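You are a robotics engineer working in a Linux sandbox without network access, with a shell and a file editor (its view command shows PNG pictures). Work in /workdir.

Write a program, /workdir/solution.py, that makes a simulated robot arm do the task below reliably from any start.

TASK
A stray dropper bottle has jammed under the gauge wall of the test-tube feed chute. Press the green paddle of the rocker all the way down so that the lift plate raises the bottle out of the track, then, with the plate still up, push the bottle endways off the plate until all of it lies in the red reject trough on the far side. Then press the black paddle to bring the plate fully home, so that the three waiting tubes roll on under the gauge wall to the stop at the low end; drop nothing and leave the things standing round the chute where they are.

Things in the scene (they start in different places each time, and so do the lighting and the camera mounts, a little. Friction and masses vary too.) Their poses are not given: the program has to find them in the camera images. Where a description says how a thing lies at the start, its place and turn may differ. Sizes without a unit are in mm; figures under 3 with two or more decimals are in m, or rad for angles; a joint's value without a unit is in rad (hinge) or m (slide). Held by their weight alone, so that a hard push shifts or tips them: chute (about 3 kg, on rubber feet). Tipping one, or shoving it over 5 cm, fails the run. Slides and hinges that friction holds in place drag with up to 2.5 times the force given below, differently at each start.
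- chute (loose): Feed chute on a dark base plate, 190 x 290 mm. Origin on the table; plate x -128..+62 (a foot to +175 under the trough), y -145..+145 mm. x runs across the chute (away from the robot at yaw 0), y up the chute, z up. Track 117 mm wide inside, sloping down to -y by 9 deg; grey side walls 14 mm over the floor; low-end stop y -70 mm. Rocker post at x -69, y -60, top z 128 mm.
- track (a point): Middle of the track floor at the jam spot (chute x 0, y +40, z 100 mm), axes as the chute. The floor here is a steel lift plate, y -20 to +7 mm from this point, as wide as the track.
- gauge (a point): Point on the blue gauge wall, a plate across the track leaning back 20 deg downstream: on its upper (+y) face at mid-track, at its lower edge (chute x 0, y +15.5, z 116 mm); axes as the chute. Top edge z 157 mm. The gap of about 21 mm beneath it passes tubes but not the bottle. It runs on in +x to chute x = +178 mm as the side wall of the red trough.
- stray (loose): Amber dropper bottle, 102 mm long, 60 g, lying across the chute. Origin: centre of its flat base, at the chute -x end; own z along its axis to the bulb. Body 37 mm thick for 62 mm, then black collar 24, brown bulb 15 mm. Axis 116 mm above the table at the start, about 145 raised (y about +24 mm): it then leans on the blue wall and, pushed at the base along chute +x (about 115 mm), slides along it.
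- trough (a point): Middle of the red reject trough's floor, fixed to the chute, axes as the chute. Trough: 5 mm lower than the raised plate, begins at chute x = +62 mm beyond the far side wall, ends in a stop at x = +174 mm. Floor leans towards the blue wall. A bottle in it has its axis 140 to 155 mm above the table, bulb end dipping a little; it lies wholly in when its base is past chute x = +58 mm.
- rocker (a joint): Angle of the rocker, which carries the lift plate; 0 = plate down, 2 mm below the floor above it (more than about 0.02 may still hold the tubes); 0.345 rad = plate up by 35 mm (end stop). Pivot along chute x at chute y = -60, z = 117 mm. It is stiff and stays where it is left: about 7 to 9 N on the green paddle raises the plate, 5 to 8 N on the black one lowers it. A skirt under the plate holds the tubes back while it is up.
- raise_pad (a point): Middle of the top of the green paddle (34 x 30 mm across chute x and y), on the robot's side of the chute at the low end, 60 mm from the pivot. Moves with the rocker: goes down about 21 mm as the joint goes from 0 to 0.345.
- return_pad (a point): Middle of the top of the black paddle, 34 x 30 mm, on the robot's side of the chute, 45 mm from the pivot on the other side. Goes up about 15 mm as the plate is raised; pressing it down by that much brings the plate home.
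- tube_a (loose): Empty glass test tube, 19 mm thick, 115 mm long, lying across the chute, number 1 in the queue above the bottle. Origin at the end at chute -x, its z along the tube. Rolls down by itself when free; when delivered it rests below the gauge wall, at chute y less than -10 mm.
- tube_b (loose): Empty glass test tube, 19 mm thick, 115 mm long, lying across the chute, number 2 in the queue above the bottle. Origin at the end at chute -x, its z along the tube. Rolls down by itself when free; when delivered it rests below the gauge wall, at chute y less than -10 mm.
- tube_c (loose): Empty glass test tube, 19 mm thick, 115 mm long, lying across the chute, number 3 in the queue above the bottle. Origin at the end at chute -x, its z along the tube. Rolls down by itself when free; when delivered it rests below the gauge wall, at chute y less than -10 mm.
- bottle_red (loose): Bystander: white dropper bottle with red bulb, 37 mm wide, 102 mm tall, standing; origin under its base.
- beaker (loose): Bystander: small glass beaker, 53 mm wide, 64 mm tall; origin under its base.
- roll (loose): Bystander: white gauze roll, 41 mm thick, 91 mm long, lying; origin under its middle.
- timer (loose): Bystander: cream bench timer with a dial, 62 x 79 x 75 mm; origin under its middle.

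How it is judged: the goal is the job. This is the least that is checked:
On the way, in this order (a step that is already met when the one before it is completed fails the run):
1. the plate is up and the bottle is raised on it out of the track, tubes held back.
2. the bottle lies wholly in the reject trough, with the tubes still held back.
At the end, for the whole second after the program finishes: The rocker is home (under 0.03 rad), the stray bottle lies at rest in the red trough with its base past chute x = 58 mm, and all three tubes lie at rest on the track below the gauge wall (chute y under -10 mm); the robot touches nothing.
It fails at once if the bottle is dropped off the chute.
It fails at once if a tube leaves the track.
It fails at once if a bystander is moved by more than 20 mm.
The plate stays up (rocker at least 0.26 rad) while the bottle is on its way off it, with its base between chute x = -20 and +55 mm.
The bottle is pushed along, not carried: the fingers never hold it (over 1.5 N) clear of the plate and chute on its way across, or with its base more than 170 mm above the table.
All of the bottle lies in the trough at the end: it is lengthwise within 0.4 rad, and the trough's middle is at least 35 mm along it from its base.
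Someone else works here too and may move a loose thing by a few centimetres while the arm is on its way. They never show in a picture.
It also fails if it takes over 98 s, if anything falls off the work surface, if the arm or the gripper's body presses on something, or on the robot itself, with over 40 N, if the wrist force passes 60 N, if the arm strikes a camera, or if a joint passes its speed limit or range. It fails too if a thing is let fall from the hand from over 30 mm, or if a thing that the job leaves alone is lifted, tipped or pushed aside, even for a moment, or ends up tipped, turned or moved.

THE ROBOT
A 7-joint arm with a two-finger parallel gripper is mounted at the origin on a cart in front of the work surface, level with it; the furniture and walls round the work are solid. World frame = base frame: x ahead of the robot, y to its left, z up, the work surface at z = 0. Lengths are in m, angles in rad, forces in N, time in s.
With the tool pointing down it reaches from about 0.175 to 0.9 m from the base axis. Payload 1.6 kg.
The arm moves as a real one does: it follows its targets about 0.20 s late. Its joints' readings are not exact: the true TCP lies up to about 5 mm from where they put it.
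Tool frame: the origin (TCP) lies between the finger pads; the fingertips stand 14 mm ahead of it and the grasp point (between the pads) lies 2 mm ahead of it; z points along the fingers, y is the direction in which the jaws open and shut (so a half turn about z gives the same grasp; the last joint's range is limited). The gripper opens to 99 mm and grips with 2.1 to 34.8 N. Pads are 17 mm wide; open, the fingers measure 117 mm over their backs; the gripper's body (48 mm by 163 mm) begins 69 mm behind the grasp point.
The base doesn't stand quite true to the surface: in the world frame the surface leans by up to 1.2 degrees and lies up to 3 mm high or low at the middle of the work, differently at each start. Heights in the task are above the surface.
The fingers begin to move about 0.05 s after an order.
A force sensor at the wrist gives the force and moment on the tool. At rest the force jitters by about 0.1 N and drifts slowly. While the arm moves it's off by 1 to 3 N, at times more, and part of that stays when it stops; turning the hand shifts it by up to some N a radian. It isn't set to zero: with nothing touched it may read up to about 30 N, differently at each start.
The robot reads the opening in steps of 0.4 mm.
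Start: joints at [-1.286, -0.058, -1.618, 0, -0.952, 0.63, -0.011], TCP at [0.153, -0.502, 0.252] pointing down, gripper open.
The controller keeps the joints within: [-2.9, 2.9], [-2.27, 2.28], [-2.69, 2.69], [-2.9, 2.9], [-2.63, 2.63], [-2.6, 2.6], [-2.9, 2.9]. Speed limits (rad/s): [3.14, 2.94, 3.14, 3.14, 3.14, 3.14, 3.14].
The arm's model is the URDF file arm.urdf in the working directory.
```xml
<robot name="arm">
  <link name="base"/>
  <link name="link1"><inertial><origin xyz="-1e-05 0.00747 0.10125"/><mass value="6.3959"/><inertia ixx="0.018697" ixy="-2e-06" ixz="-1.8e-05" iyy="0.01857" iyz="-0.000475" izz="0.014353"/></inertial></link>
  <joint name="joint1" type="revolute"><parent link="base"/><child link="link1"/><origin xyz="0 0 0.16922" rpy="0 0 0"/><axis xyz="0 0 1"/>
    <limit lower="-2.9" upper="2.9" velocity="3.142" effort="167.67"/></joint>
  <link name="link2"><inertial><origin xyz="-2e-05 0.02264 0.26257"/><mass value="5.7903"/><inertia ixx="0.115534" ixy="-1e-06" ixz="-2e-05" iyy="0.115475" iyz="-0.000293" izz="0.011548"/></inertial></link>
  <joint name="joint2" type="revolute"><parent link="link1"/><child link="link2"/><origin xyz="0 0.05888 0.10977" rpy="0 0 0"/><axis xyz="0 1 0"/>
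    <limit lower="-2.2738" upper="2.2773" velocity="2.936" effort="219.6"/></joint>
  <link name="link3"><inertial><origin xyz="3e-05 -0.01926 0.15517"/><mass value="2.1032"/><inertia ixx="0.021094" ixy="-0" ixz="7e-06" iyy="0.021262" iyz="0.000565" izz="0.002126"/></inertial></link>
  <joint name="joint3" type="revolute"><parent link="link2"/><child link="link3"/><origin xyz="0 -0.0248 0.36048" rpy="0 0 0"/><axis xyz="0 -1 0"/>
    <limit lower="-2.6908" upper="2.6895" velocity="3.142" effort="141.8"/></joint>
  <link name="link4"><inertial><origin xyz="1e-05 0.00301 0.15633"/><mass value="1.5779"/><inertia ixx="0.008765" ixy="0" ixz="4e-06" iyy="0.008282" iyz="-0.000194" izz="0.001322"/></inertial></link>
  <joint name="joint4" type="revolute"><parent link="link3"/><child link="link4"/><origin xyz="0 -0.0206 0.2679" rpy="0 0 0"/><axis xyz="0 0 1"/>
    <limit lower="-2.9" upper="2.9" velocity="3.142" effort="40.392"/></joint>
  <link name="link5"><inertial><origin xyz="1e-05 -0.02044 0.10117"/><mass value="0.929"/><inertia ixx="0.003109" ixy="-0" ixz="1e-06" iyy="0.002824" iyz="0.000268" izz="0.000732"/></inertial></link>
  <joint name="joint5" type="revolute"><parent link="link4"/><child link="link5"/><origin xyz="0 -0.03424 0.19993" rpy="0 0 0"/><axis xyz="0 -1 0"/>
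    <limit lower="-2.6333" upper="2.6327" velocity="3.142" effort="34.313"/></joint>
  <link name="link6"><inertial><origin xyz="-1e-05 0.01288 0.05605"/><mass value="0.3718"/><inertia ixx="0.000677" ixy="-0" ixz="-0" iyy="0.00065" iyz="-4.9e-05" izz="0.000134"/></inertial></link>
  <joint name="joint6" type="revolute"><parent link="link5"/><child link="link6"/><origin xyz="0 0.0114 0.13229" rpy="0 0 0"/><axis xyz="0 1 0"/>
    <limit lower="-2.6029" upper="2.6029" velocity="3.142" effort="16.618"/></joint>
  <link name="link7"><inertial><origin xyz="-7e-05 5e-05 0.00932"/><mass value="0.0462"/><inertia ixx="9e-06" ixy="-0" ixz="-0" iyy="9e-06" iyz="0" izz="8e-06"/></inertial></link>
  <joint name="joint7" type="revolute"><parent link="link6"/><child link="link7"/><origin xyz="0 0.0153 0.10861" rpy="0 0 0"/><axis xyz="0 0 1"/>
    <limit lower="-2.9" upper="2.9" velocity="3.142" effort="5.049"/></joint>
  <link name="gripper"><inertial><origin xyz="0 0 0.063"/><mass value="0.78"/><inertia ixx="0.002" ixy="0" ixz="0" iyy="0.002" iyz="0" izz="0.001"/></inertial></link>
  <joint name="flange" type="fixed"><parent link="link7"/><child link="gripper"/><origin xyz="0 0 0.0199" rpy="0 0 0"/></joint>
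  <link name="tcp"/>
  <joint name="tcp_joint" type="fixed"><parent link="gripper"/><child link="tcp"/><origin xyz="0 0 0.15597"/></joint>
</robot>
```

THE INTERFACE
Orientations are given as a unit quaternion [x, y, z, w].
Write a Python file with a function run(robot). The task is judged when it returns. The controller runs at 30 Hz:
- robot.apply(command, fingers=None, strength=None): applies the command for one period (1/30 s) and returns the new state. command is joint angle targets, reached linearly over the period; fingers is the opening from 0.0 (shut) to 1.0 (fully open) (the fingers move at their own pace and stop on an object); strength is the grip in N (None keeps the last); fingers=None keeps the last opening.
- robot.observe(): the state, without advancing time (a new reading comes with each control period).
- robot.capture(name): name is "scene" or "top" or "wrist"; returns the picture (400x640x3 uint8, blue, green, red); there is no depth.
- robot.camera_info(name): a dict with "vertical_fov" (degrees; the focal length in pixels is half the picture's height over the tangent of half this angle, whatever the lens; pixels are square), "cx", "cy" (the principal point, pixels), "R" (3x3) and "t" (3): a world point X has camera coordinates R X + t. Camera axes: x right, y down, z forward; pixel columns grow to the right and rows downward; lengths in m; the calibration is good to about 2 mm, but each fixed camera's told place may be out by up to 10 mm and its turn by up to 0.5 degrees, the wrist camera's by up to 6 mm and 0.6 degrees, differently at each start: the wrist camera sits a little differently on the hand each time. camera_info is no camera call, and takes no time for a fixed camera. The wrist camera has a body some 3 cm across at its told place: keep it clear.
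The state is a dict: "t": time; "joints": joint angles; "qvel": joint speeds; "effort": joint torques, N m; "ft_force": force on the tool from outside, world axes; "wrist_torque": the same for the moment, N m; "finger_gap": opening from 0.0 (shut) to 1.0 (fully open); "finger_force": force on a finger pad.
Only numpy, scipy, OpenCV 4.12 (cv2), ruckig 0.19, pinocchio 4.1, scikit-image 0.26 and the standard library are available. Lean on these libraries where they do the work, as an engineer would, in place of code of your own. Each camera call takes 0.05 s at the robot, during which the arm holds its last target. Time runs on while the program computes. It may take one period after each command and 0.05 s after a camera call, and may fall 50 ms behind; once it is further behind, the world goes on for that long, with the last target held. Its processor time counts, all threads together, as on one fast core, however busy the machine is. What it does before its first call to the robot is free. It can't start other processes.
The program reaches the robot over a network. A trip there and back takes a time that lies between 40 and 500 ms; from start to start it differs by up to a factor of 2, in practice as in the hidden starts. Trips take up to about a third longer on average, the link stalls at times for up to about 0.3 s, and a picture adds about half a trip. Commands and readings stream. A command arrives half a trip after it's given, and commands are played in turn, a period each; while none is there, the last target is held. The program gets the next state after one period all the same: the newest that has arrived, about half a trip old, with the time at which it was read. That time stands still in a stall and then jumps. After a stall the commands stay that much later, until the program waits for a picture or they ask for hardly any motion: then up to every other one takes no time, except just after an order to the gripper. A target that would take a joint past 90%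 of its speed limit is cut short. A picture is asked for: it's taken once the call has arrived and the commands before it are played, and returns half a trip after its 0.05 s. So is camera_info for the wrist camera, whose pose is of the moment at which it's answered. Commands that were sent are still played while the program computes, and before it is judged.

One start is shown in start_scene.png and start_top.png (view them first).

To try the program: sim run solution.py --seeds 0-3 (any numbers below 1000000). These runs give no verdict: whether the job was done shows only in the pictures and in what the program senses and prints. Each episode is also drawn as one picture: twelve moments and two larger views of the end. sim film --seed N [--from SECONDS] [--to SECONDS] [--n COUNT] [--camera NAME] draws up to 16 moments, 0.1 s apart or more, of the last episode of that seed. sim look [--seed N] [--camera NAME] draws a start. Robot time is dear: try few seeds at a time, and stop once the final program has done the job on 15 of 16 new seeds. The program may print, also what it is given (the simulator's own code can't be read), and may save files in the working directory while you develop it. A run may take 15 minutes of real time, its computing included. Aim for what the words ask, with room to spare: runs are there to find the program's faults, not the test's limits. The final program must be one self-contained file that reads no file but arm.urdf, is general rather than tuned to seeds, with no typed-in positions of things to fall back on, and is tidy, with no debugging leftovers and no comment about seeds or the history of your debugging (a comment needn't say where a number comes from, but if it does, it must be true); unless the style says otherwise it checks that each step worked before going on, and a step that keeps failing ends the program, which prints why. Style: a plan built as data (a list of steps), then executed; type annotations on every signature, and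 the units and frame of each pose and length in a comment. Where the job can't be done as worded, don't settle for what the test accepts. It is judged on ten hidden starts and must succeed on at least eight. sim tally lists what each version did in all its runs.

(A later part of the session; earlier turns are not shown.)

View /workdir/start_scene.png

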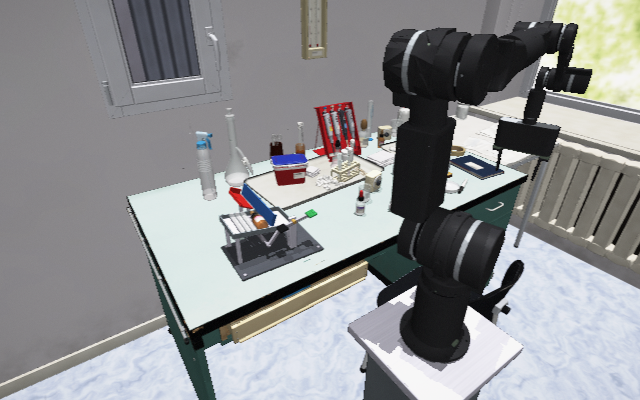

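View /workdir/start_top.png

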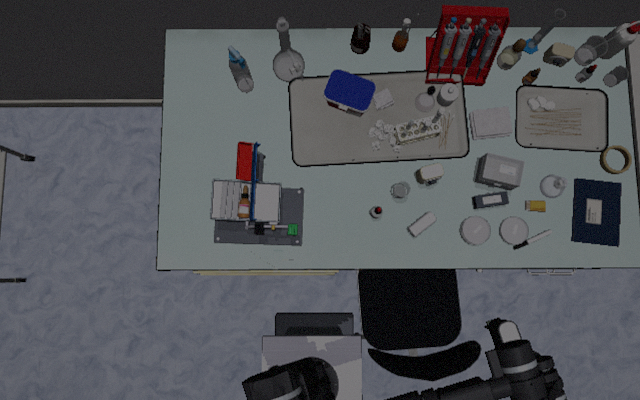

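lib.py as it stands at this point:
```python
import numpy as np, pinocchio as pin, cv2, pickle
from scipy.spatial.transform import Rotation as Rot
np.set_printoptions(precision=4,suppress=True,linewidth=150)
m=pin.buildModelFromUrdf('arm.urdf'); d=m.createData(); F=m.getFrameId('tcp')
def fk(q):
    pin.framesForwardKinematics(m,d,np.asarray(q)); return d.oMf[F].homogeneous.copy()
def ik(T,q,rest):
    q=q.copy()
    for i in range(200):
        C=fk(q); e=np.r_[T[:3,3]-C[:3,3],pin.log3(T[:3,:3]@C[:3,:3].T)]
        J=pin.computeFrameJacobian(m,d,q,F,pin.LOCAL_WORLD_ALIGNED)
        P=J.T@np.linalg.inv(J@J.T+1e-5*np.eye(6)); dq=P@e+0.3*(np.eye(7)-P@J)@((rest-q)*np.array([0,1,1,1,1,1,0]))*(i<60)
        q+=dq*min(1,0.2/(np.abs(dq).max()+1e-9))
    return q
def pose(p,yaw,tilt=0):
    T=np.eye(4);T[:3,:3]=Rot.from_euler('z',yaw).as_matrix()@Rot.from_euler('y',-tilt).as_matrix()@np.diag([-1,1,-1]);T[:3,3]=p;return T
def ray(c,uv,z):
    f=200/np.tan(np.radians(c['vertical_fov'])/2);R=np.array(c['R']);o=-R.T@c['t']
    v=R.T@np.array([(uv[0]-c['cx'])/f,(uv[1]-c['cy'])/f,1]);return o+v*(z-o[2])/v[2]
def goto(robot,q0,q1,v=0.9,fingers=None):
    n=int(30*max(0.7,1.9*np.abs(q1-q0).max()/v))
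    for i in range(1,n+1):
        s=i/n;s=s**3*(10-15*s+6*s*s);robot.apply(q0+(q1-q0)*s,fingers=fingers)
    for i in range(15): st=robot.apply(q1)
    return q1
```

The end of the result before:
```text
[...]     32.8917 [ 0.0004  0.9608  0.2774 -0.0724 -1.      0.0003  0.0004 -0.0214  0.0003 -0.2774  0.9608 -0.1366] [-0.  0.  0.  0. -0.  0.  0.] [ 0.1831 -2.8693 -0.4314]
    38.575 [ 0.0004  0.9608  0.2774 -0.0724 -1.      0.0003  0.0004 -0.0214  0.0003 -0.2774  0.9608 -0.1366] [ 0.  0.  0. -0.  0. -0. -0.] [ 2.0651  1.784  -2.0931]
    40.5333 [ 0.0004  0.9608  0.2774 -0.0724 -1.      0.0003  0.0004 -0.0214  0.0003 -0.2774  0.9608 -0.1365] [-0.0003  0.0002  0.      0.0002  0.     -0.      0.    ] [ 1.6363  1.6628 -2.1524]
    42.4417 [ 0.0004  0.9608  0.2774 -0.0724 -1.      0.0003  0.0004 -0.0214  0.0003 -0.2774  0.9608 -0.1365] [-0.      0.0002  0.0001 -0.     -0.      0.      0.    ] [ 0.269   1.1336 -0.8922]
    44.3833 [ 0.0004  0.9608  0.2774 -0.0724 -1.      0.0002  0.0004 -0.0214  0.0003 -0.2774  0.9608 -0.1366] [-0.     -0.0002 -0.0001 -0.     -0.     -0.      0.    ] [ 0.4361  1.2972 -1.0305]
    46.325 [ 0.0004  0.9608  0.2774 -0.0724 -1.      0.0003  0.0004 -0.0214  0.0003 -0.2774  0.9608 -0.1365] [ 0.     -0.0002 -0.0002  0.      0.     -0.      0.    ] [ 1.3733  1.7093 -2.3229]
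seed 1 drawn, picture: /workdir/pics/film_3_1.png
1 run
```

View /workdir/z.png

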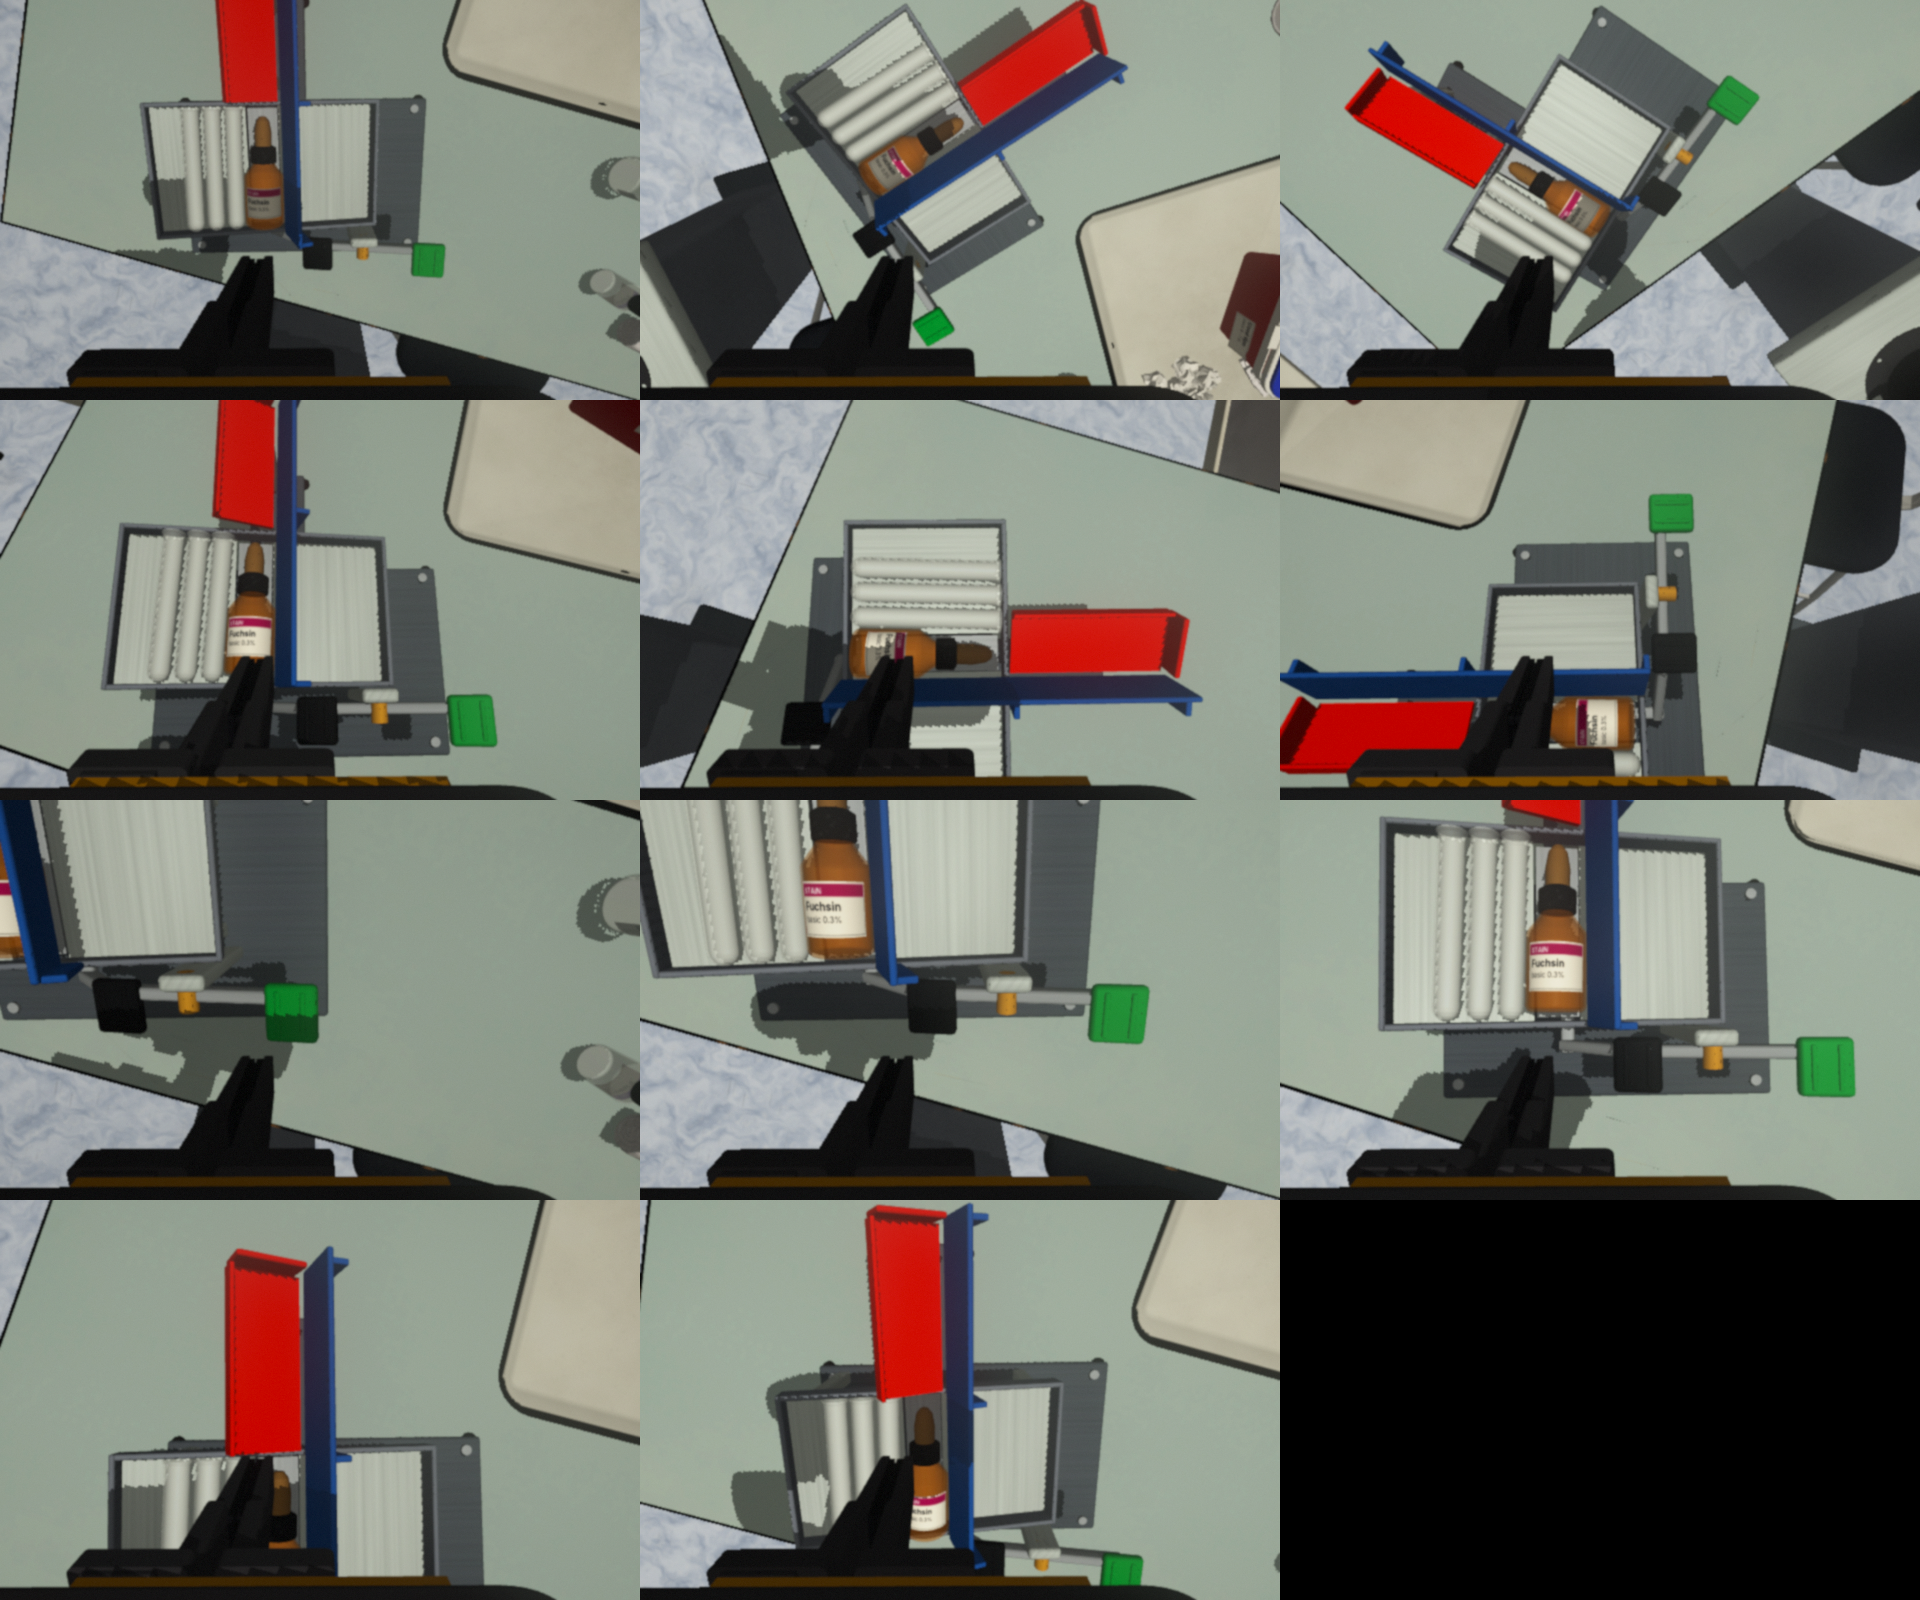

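```bash
cd /workdir; python3 -c "
import cv2
def z(i,x0,y0,x1,y1,k): return cv2.resize(cv2.imread(f'd/v{i}.png')[y0:y1,x0:x1],None,fx=k,fy=k,interpolation=cv2.INTER_CUBIC)
cv2.imwrite('z.png',cv2.vconcat([z(4,130,190,600,330,4),z(5,0,230,470,380,4),z(8,130,190,600,400,4)]))
cv2.imwrite('z2.png',cv2.hconcat([z(9,200,30,370,280,4),z(10,200,0,370,250,4)]))"
```

View /workdir/z.png

View /workdir/z2.png

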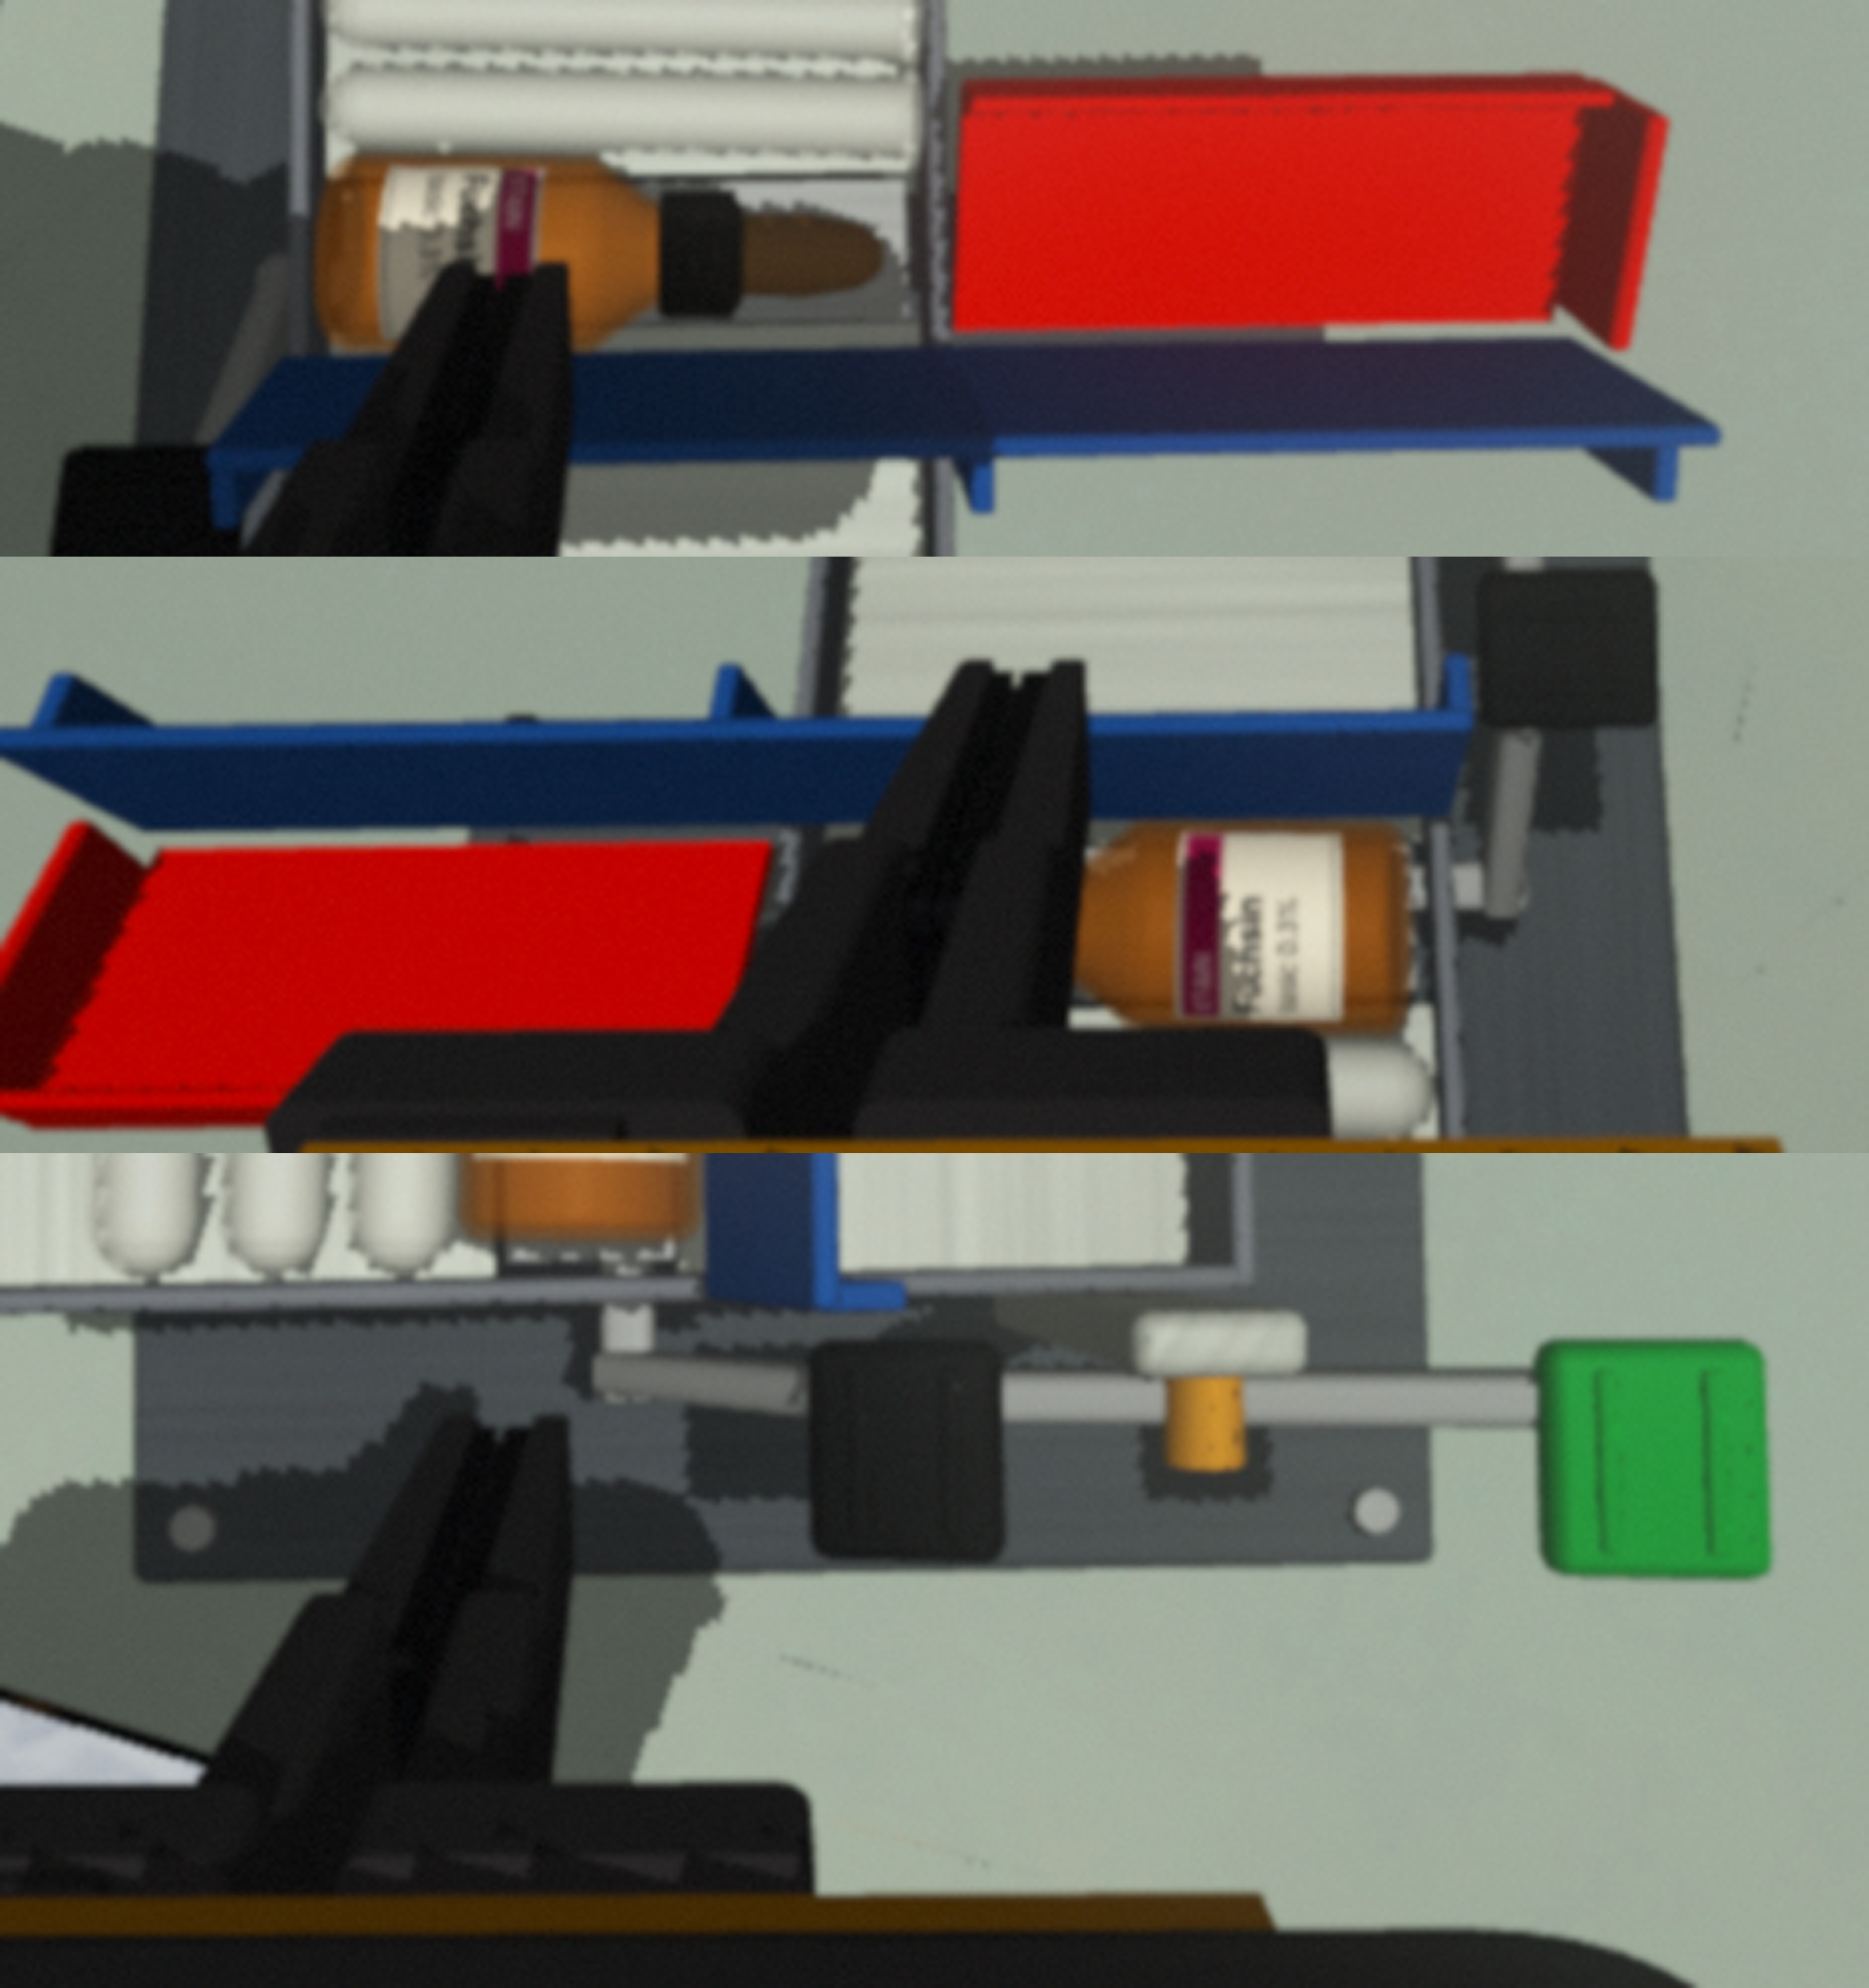

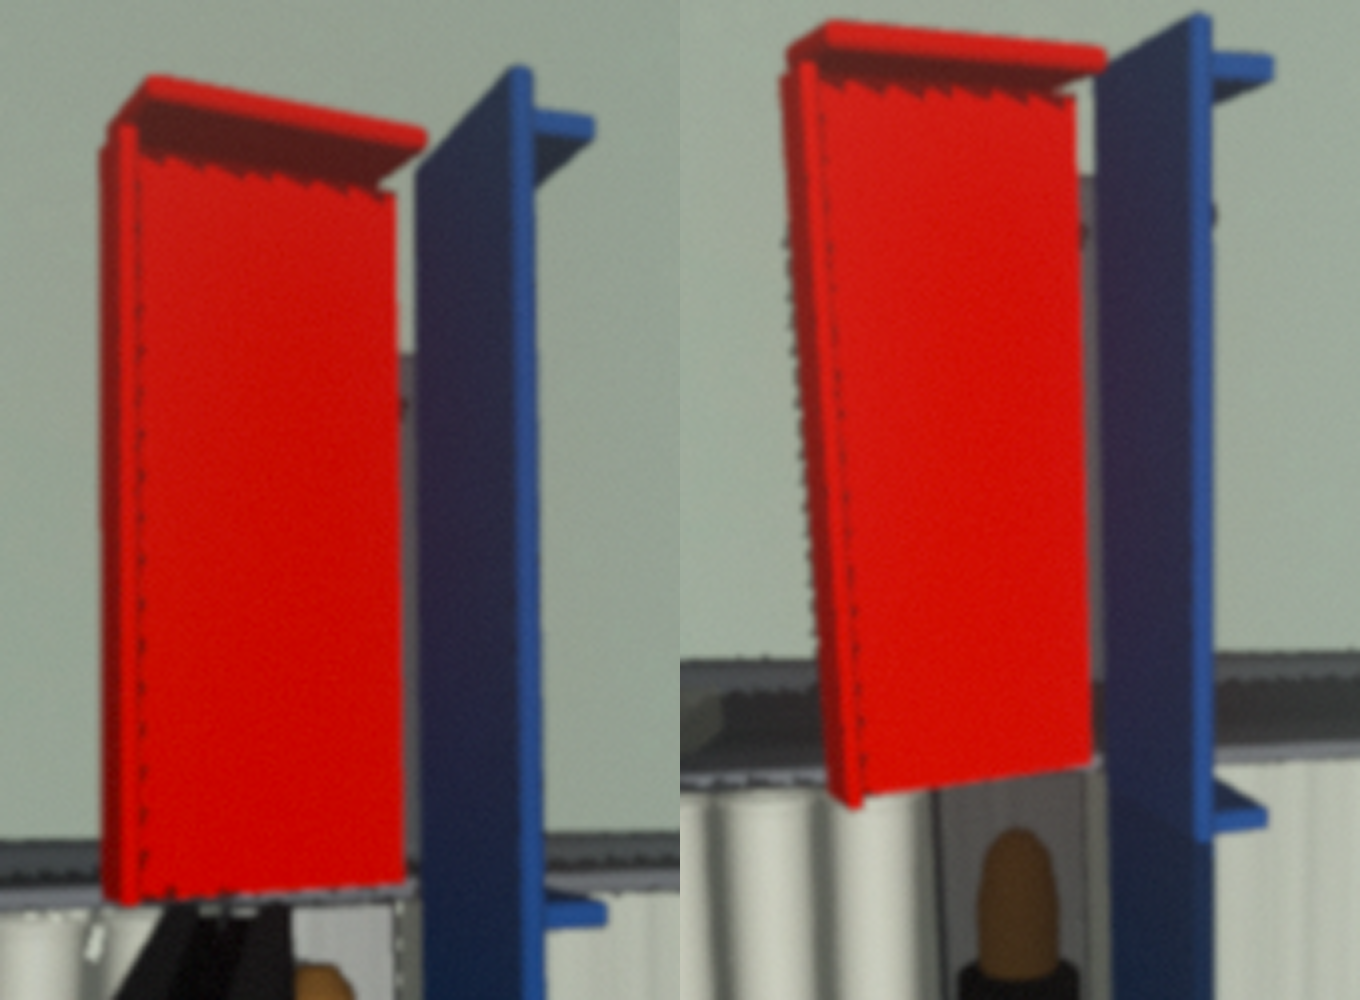

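```bash
cd /workdir; cat > geo.py <<'E'
from lib import *
from scipy.optimize import least_squares
import itertools
V=pickle.load(open('d/p1.pkl','rb'))
def masks(im):
    b,g,r=cv2.split(cv2.GaussianBlur(im,(3,3),0).astype(np.float32))
    return dict(blue=(b-g>0.2*b+3)&(b>r),red=(r-np.maximum(g,b)>0.55*r+3)&(np.abs(g-b)<0.12*r+3),green=(g-np.maximum(r,b)>0.3*g+3))
def outline(mk):
    cs,_=cv2.findContours(mk.astype(np.uint8),cv2.RETR_EXTERNAL,cv2.CHAIN_APPROX_NONE)
    cs=[c[:,0] for c in cs if cv2.contourArea(c)>100]
    if not cs: return np.zeros((0,2))
    p=np.vstack(cs).astype(float); return p[(p[:,0]>1)&(p[:,0]<638)&(p[:,1]>1)&(p[:,1]<345)][::3]
def box(o,a,xs,us,vs):
    P=np.array(list(itertools.product(xs,us,vs)),float); return (P@Rot.from_euler('x',a).as_matrix().T+[0,*o])/1000
G0=dict(wx0=-62,wt=3,r0=-60.5,r1=61,r2=170,rw=3,rd=12,rv0=0,rv1=43,ta=0.5,ty=18,tz=115,tw=42,tt=3,lh=7,lt=3,sx1=177,sx0=174,su0=2,su1=42,sh=24,gx=-92,gy=-59,gz=18,ga=-0.17,gt=6)
def model(g,ang=0):
    w=((15.5,116),np.radians(20))
    blue=[box(*w,(g['wx0'],178),(-g['wt'],0),(0,43.6))]+[box(*w,(g[k]-g['rw']/2,g[k]+g['rw']/2),(-g['rd'],0),(g['rv0'],g['rv1'])) for k in('r0','r1','r2')]
    t=((g['ty'],g['tz']),g['ta'])
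    red=[box(*t,(62,g['sx0']),(0,g['tw']),(-g['tt'],0)),box(*t,(62,g['sx0']),(g['tw']-g['lt'],g['tw']),(0,g['lh'])),box(*t,(g['sx0'],g['sx1']),(g['su0'],g['su1']),(0,g['sh']))]
    green=[box((-60+g['gy'],117+g['gz']),g['ga'],(g['gx']-17,g['gx']+17),(-15,15),(-g['gt'],0))]
    return dict(blue=blue,red=red,green=green)
def X(v):
    T=np.eye(4);T[:3,:3]=Rot.from_rotvec(v[3:]).as_matrix();T[:3,3]=v[:3];return T
def proj(c,T,P):
    f=200/np.tan(np.radians(c['vertical_fov'])/2);Q=P@T[:3,:3].T+T[:3,3];return Q[:,:2]/Q[:,2:]*f+[c['cx'],c['cy']]
def sd(poly,p):
    h=poly[cv2.convexHull(poly.astype(np.float32),returnPoints=False)[:,0]];e=np.roll(h,-1,0)-h;n=np.c_[e[:,1],-e[:,0]]/np.linalg.norm(e,axis=1)[:,None]
    return (p@n.T-(n*h).sum(1)).max(1)
def W(c):
    T=np.eye(4);T[:3,:3]=c['R'];T[:3,3]=c['t'];return T
if __name__=='__main__':
  O=[{k:outline(mk) for k,mk in masks(v[1]).items()} for v in V]
  keys=list(G0);g0=np.array([G0[k] for k in keys],float);gs=np.array([0.1 if k in('ta','ga') else 5 for k in keys])
  def res(x):
    M=model(dict(zip(keys,g0+gs*x[13+6*len(V):])));r=[]
    for i,(v,o) in enumerate(zip(V,O)):
        T=X(x[6:12])@X(x[13+6*i:19+6*i]*1e-3)@W(v[0])@X(x[:6])
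        for k in o:
            if len(o[k]): r.append(np.min([sd(proj(v[0],T,b),o[k]) for b in M[k]],0)+x[12])
    return np.concatenate(r+[x[6:9]/.004,x[9:12]/.007,x[13:13+6*len(V)]*2,x[13+6*len(V):]*0.5])
  x=np.r_[.56,.18,0,0,0,.31,np.zeros(7+6*len(V)+len(keys))]
  for n,fs in((6,20),(13,5),(len(x),2),(len(x),.7)):
    s=least_squares(lambda y:res(np.r_[y,x[n:]]),x[:n],loss='cauchy',f_scale=fs,x_scale='jac',max_nfev=30);x[:n]=s.x;print(x[:13],np.median(np.abs(s.fun)))
  g=dict(zip(keys,g0+gs*x[13+6*len(V):]));print({k:round(float(v),2) for k,v in g.items()});print(x[13:13+6*len(V)].reshape(-1,6))
  M=model(g);ims=[];Ts=[]
  for i,(v,o) in enumerate(zip(V,O)):
    T=X(x[6:12])@X(x[13+6*i:19+6*i]*1e-3)@W(v[0])@X(x[:6]);im=v[1].copy();Ts.append(T)
    for k in M:
        for b in M[k]: cv2.polylines(im,[cv2.convexHull((proj(v[0],T,b)*16).astype(np.int32))],True,(0,255,255),1,cv2.LINE_AA,4)
        for p in o[k].astype(int): im[p[1],p[0]]=(255,0,255)
    ims.append(im)
  ims.append(im*0);cv2.imwrite('z.png',cv2.vconcat([cv2.hconcat(ims[i:i+3]) for i in range(0,12,3)]))
  pickle.dump((x,g,Ts),open('d/fit.pkl','wb'))
E
time python3 geo.py
```

View /workdir/z.png

```text
[ 0.5713  0.1772  0.0038  0.0035 -0.0773  0.3265  0.      0.      0.      0.      0.      0.      0.    ] 2.204449427532097
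[ 0.579   0.1744 -0.001   0.0025 -0.1078  0.3282 -0.0053  0.0005 -0.0063 -0.0125  0.0028  0.0016  0.3672] 1.2968673722319615
[ 0.5757  0.1743 -0.0034  0.0033 -0.0601  0.3219 -0.0051  0.0016 -0.0024 -0.0178 -0.0005  0.004   0.7981] 0.5021591156881041
[ 0.5757  0.1743 -0.0034  0.0033 -0.0601  0.3219 -0.0051  0.0016 -0.0024 -0.0178 -0.0005  0.004   0.7981] 0.5021591156877255
{'wx0': -62.78, 'wt': 3.04, 'r0': -62.61, 'r1': 60.99, 'r2': 170.86, 'rw': 2.03, 'rd': 16.81, 'rv0': 58.91, 'rv1': 41.44, 'ta': 0.66, 'ty': 18.14, 'tz': 119.23, 'tw': 44.85, 'tt': 12.38, 'lh': 5.86, 'lt': 0.52, 'sx1': 179.31, 'sx0': 179.35, 'su0': -30.56, 'su1': 42.7, 'sh': 102.59, 'gx': -86.56, 'gy': -62.08, 'gz': 14.75, 'ga': -0.12, 'gt': -2.68}
[[ -0.0371   0.8441   2.3212  -0.239   -0.0936   3.3391]
 [ -1.9503  -0.2876   1.2855   0.2078  -1.1808  -9.8554]
 [  2.2631   0.1231   2.0962  -0.0306   0.4499   7.9717]
 [  0.1213   0.488    0.4719  -0.2846  -0.0226   0.4609]
 [ -1.6287  -1.0627   2.9343   0.6975  -4.1178  -0.0815]
 [  3.0536   0.3767  -0.2108   5.703    0.5642  -3.3463]
 [ -0.7384   0.3336  -2.6276 -11.9528  -0.9472   0.0888]
 [  0.5482   3.2207  -0.6646  -0.1532  -5.0144   0.0902]
 [  0.4128   1.4686  -1.0167  -0.1705  -0.1581  -0.2796]
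 [  0.1223   2.0626   5.6242  -0.3711   0.0307   0.1347]
 [ -0.1018   1.1754   5.9039  -0.8022   0.0684  -0.5738]]

real	0m40.139s
user	0m53.917s
sys	0m0.477s
```

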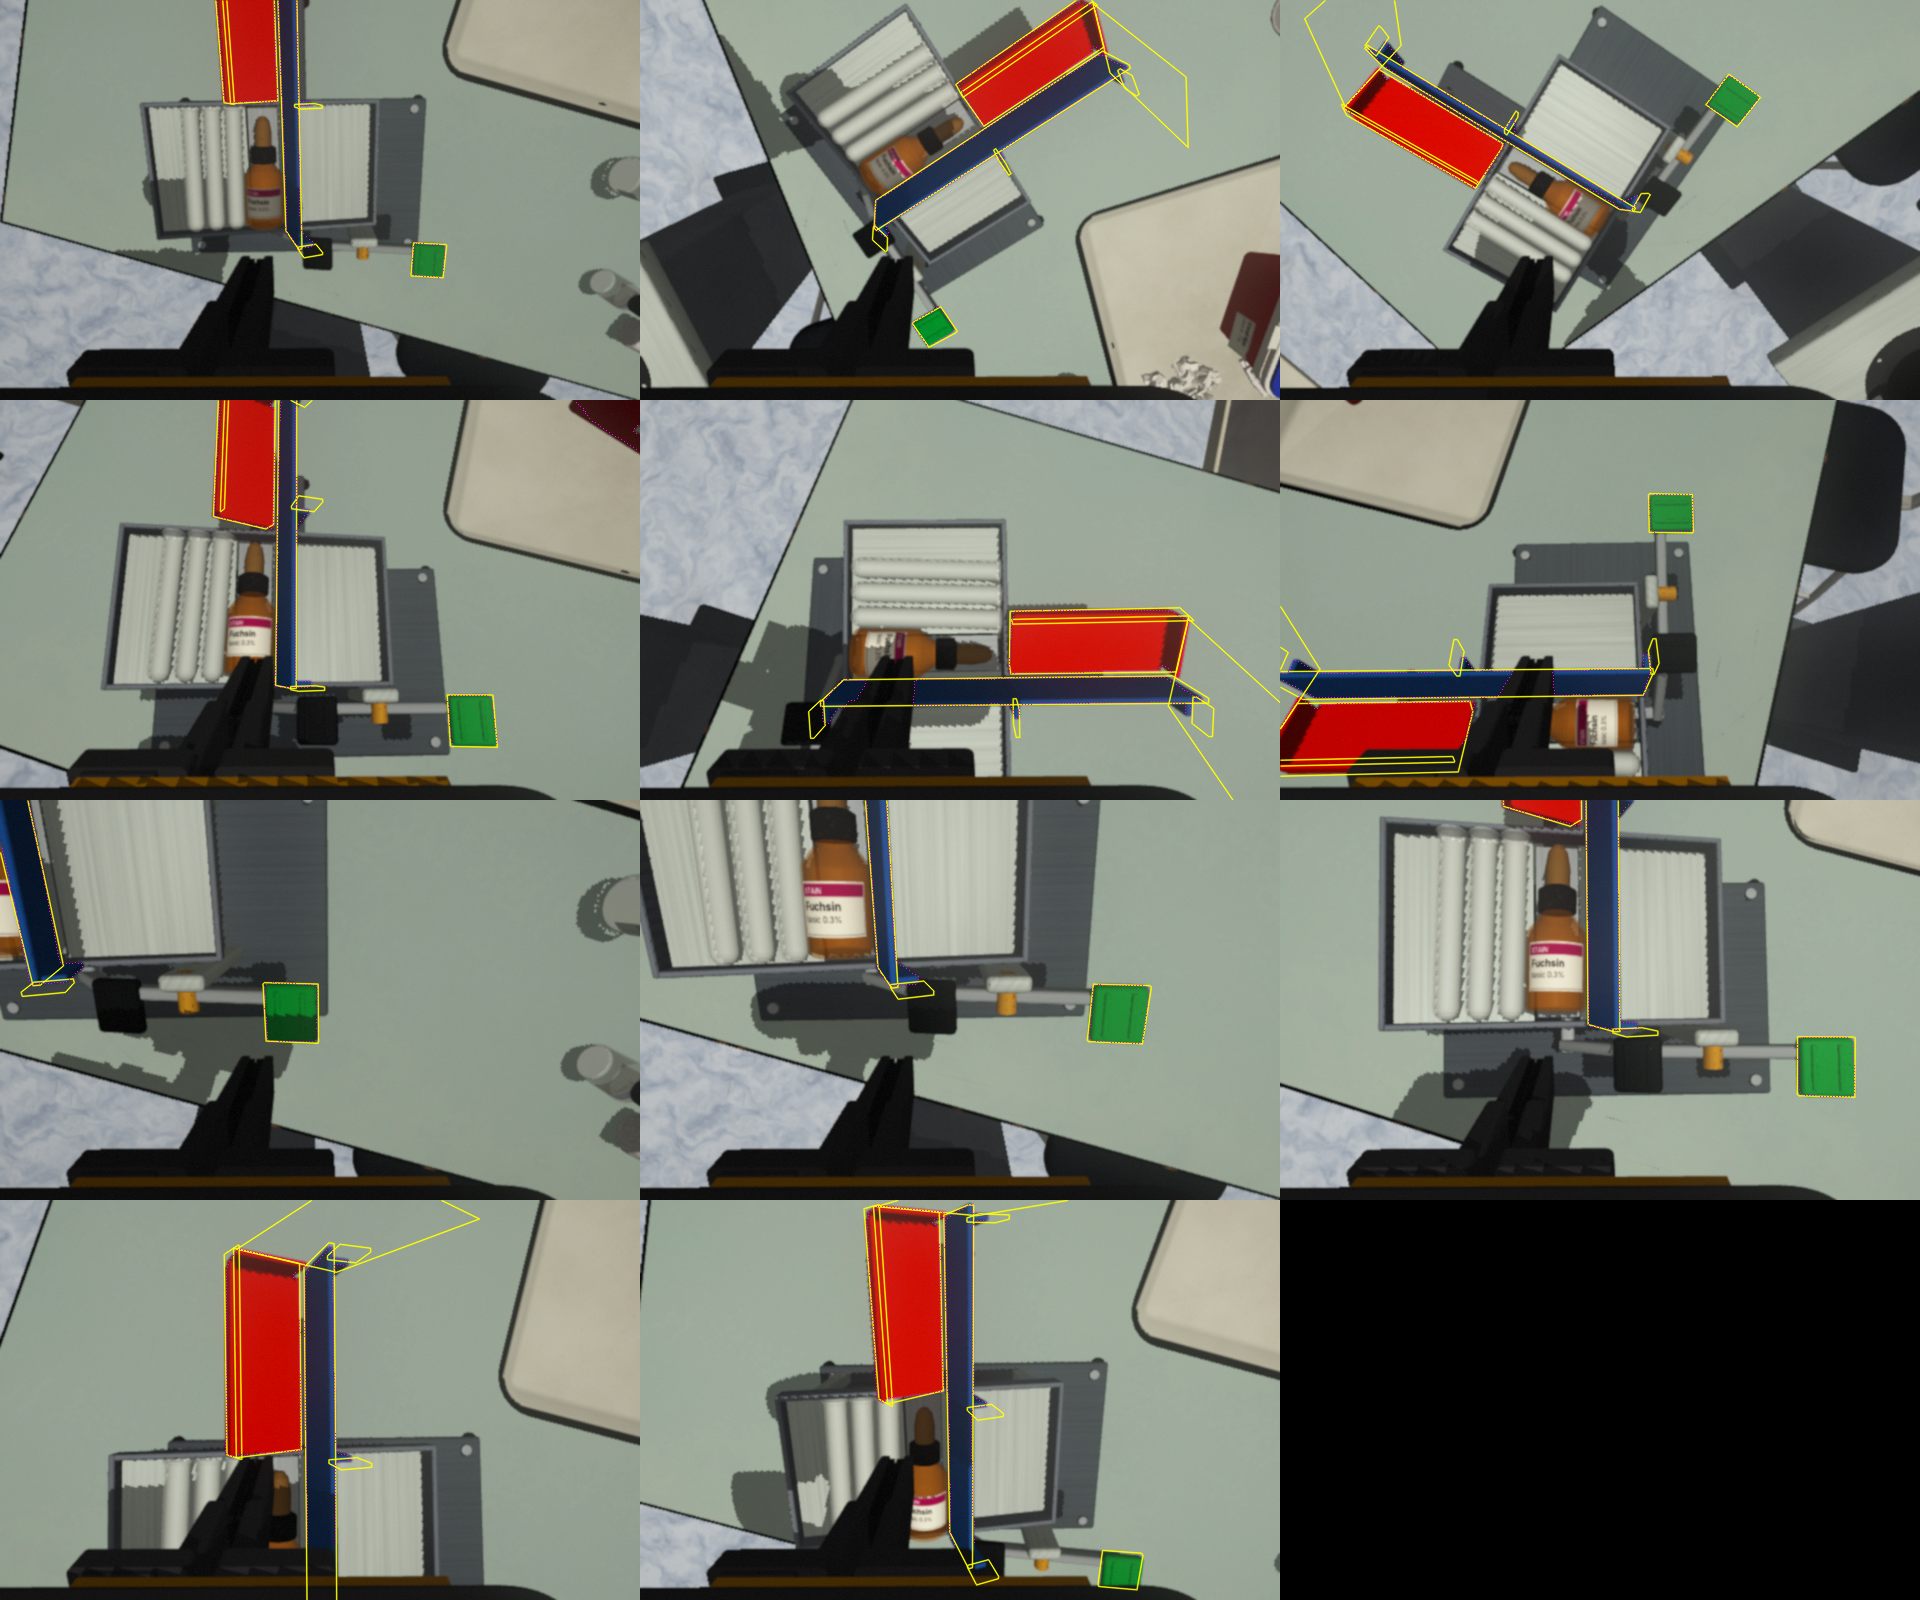

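```bash
cd /workdir; cat > ba.py <<'E'
from geo import *
obs=[]
def add(i,f,**k):
    for n,p in k.items(): obs.append((i,n,np.array(f(*p),float)))
I=lambda u,v:(u-.5,v-.5);k=3.977
add(0,I,FR=(415,108),NL=(202,245),post=(364,242),black=(317,254),green=(428,260))
add(1,I,FR=(390,222),green=(293,326),WTF=(486,66))
add(2,I,FR=(322,21),black=(381,197),green=(453,100),WTF=(89,50))
add(3,I,FR=(423,177),NR=(436,342),post=(381,295),black=(317,319),green=(472,320))
add(4,I,NL=(183,169));add(5,I,FR=(245,155),NR=(399,152),post=(372,191),black=(395,252),green=(391,112))
add(6,I,NL=(12,208),post=(181,182),black=(120,205),green=(291,212));add(7,I,NL=(133,208),post=(368,185),black=(292,206),green=(478,213))
add(8,I,FR=(471,93),NR=(476,280),NL=(178,284));add(9,I,FR=(467,250));add(10,I,FR=(455,174),NR=(443,321),post=(404,352))
add(4,lambda x,y:(129.5+x/k,189.5+y/k),WTF=(1719,430),WBF=(1572,340),WBN=(283,356),WTN=(208,453),TA=(953,330),TB=(1553,319),SL=(1625,348),SH=(1666,118),LN=(968,90))
add(5,lambda x,y:(x/k-.5,229.5+(y-557)/k),WBF=(142,828),WTN=(1472,728),WBN=(1452,815),TA=(771,843),TB=(160,852),SL=(82,822))
add(8,lambda x,y:(129.5+x/k,189.5+(y-1153)/k),WTN=(815,1308),WBN=(706,1297),black=(907,1451),green=(1654,1458),post=(1220,1343))
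add(9,lambda x,y:(199.5+x/4,29.5+y/4),WTF=(512,67),WBF=(417,175),TA=(405,882),TB=(395,193),SL=(427,135),SH=(150,76),LN=(130,905))
add(10,lambda x,y:(199.5+(x-680)/4,y/4-.5),WTF=(1192,14),WBF=(1095,65),TA=(1092,763),TB=(1076,97),SL=(1105,57),SH=(828,21),LN=(857,808))
names=sorted({o[1] for o in obs})
known=dict(post=(-69,-60,128),WTF=(178,.6,157),WBF=(178,15.5,116))
def res(x):
    P=dict(zip(names,x[13:].reshape(-1,3)));r=[]
    for i,n,p in obs:
        c=V[i][0];u=proj(c,X(x[6:12])@W(c)@X(x[:6]),P[n][None]/1000)[0];d=u-[c['cx'],c['cy']]
        r.append(u+d*x[12]*(d@d)/385**2-p)
    r+=[(P[n]-known[n])*.3 for n in known]+[3*np.array([P['FR'][2]-P['NR'][2],P['NL'][2]-P['NR'][2],P['FR'][1]-P['NR'][1],P['NL'][0]-P['NR'][0]])]
    return np.concatenate(r+[x[6:9]/.004,x[9:12]/.007])
s=least_squares(res,np.r_[.57,.18,0,0,0,.32,np.zeros(7),np.tile([0,0,100.],len(names))],x_scale='jac')
print(s.x[:13],s.fun.std())
for n,p in zip(names,s.x[13:].reshape(-1,3)):print(n,p.round(1))
print([(o[0],o[1],r.round(1)) for o,r in zip(obs,s.fun[:2*len(obs)].reshape(-1,2)) if np.abs(r).max()>1.3])
E
python3 ba.py
```

```text
[      0.5644       0.1716      -0.0032      -4.7812      26.2394 2942045.2986      -0.0041       0.0043      -0.0008      -0.0024      -0.0017
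       0.0017       0.0135] 0.5877296080526708
FR [  48.6 -127.8   14.6]
LN [ 63.2  56.5 146.6]
NL [-116.3  132.7   14.7]
NR [-116.4 -127.9   14.7]
SH [178.1  50.2 154. ]
SL [176.7  12.7 133.6]
TA [ 62.6  18.5 119.3]
TB [173.3  18.3 117.9]
WBF [177.7  14.7 116. ]
WBN [-61.3  16.  118.7]
WTF [177.7   0.2 156.1]
WTN [-60.6   1.  158. ]
black [-85.7 -14.5 114.2]
green [ -85.4 -119.5  133.2]
post [-68.4 -58.8 128.9]
[(1, 'FR', array([1.7, 0.1])), (2, 'black', array([-1.7, -1.2])), (3, 'black', array([0.4, 1.3])), (7, 'post', array([ 1.2, -1.6])), (4, 'LN', array([-0. ,  2.4])), (9, 'WBF', array([-0. , -1.6]))]
```

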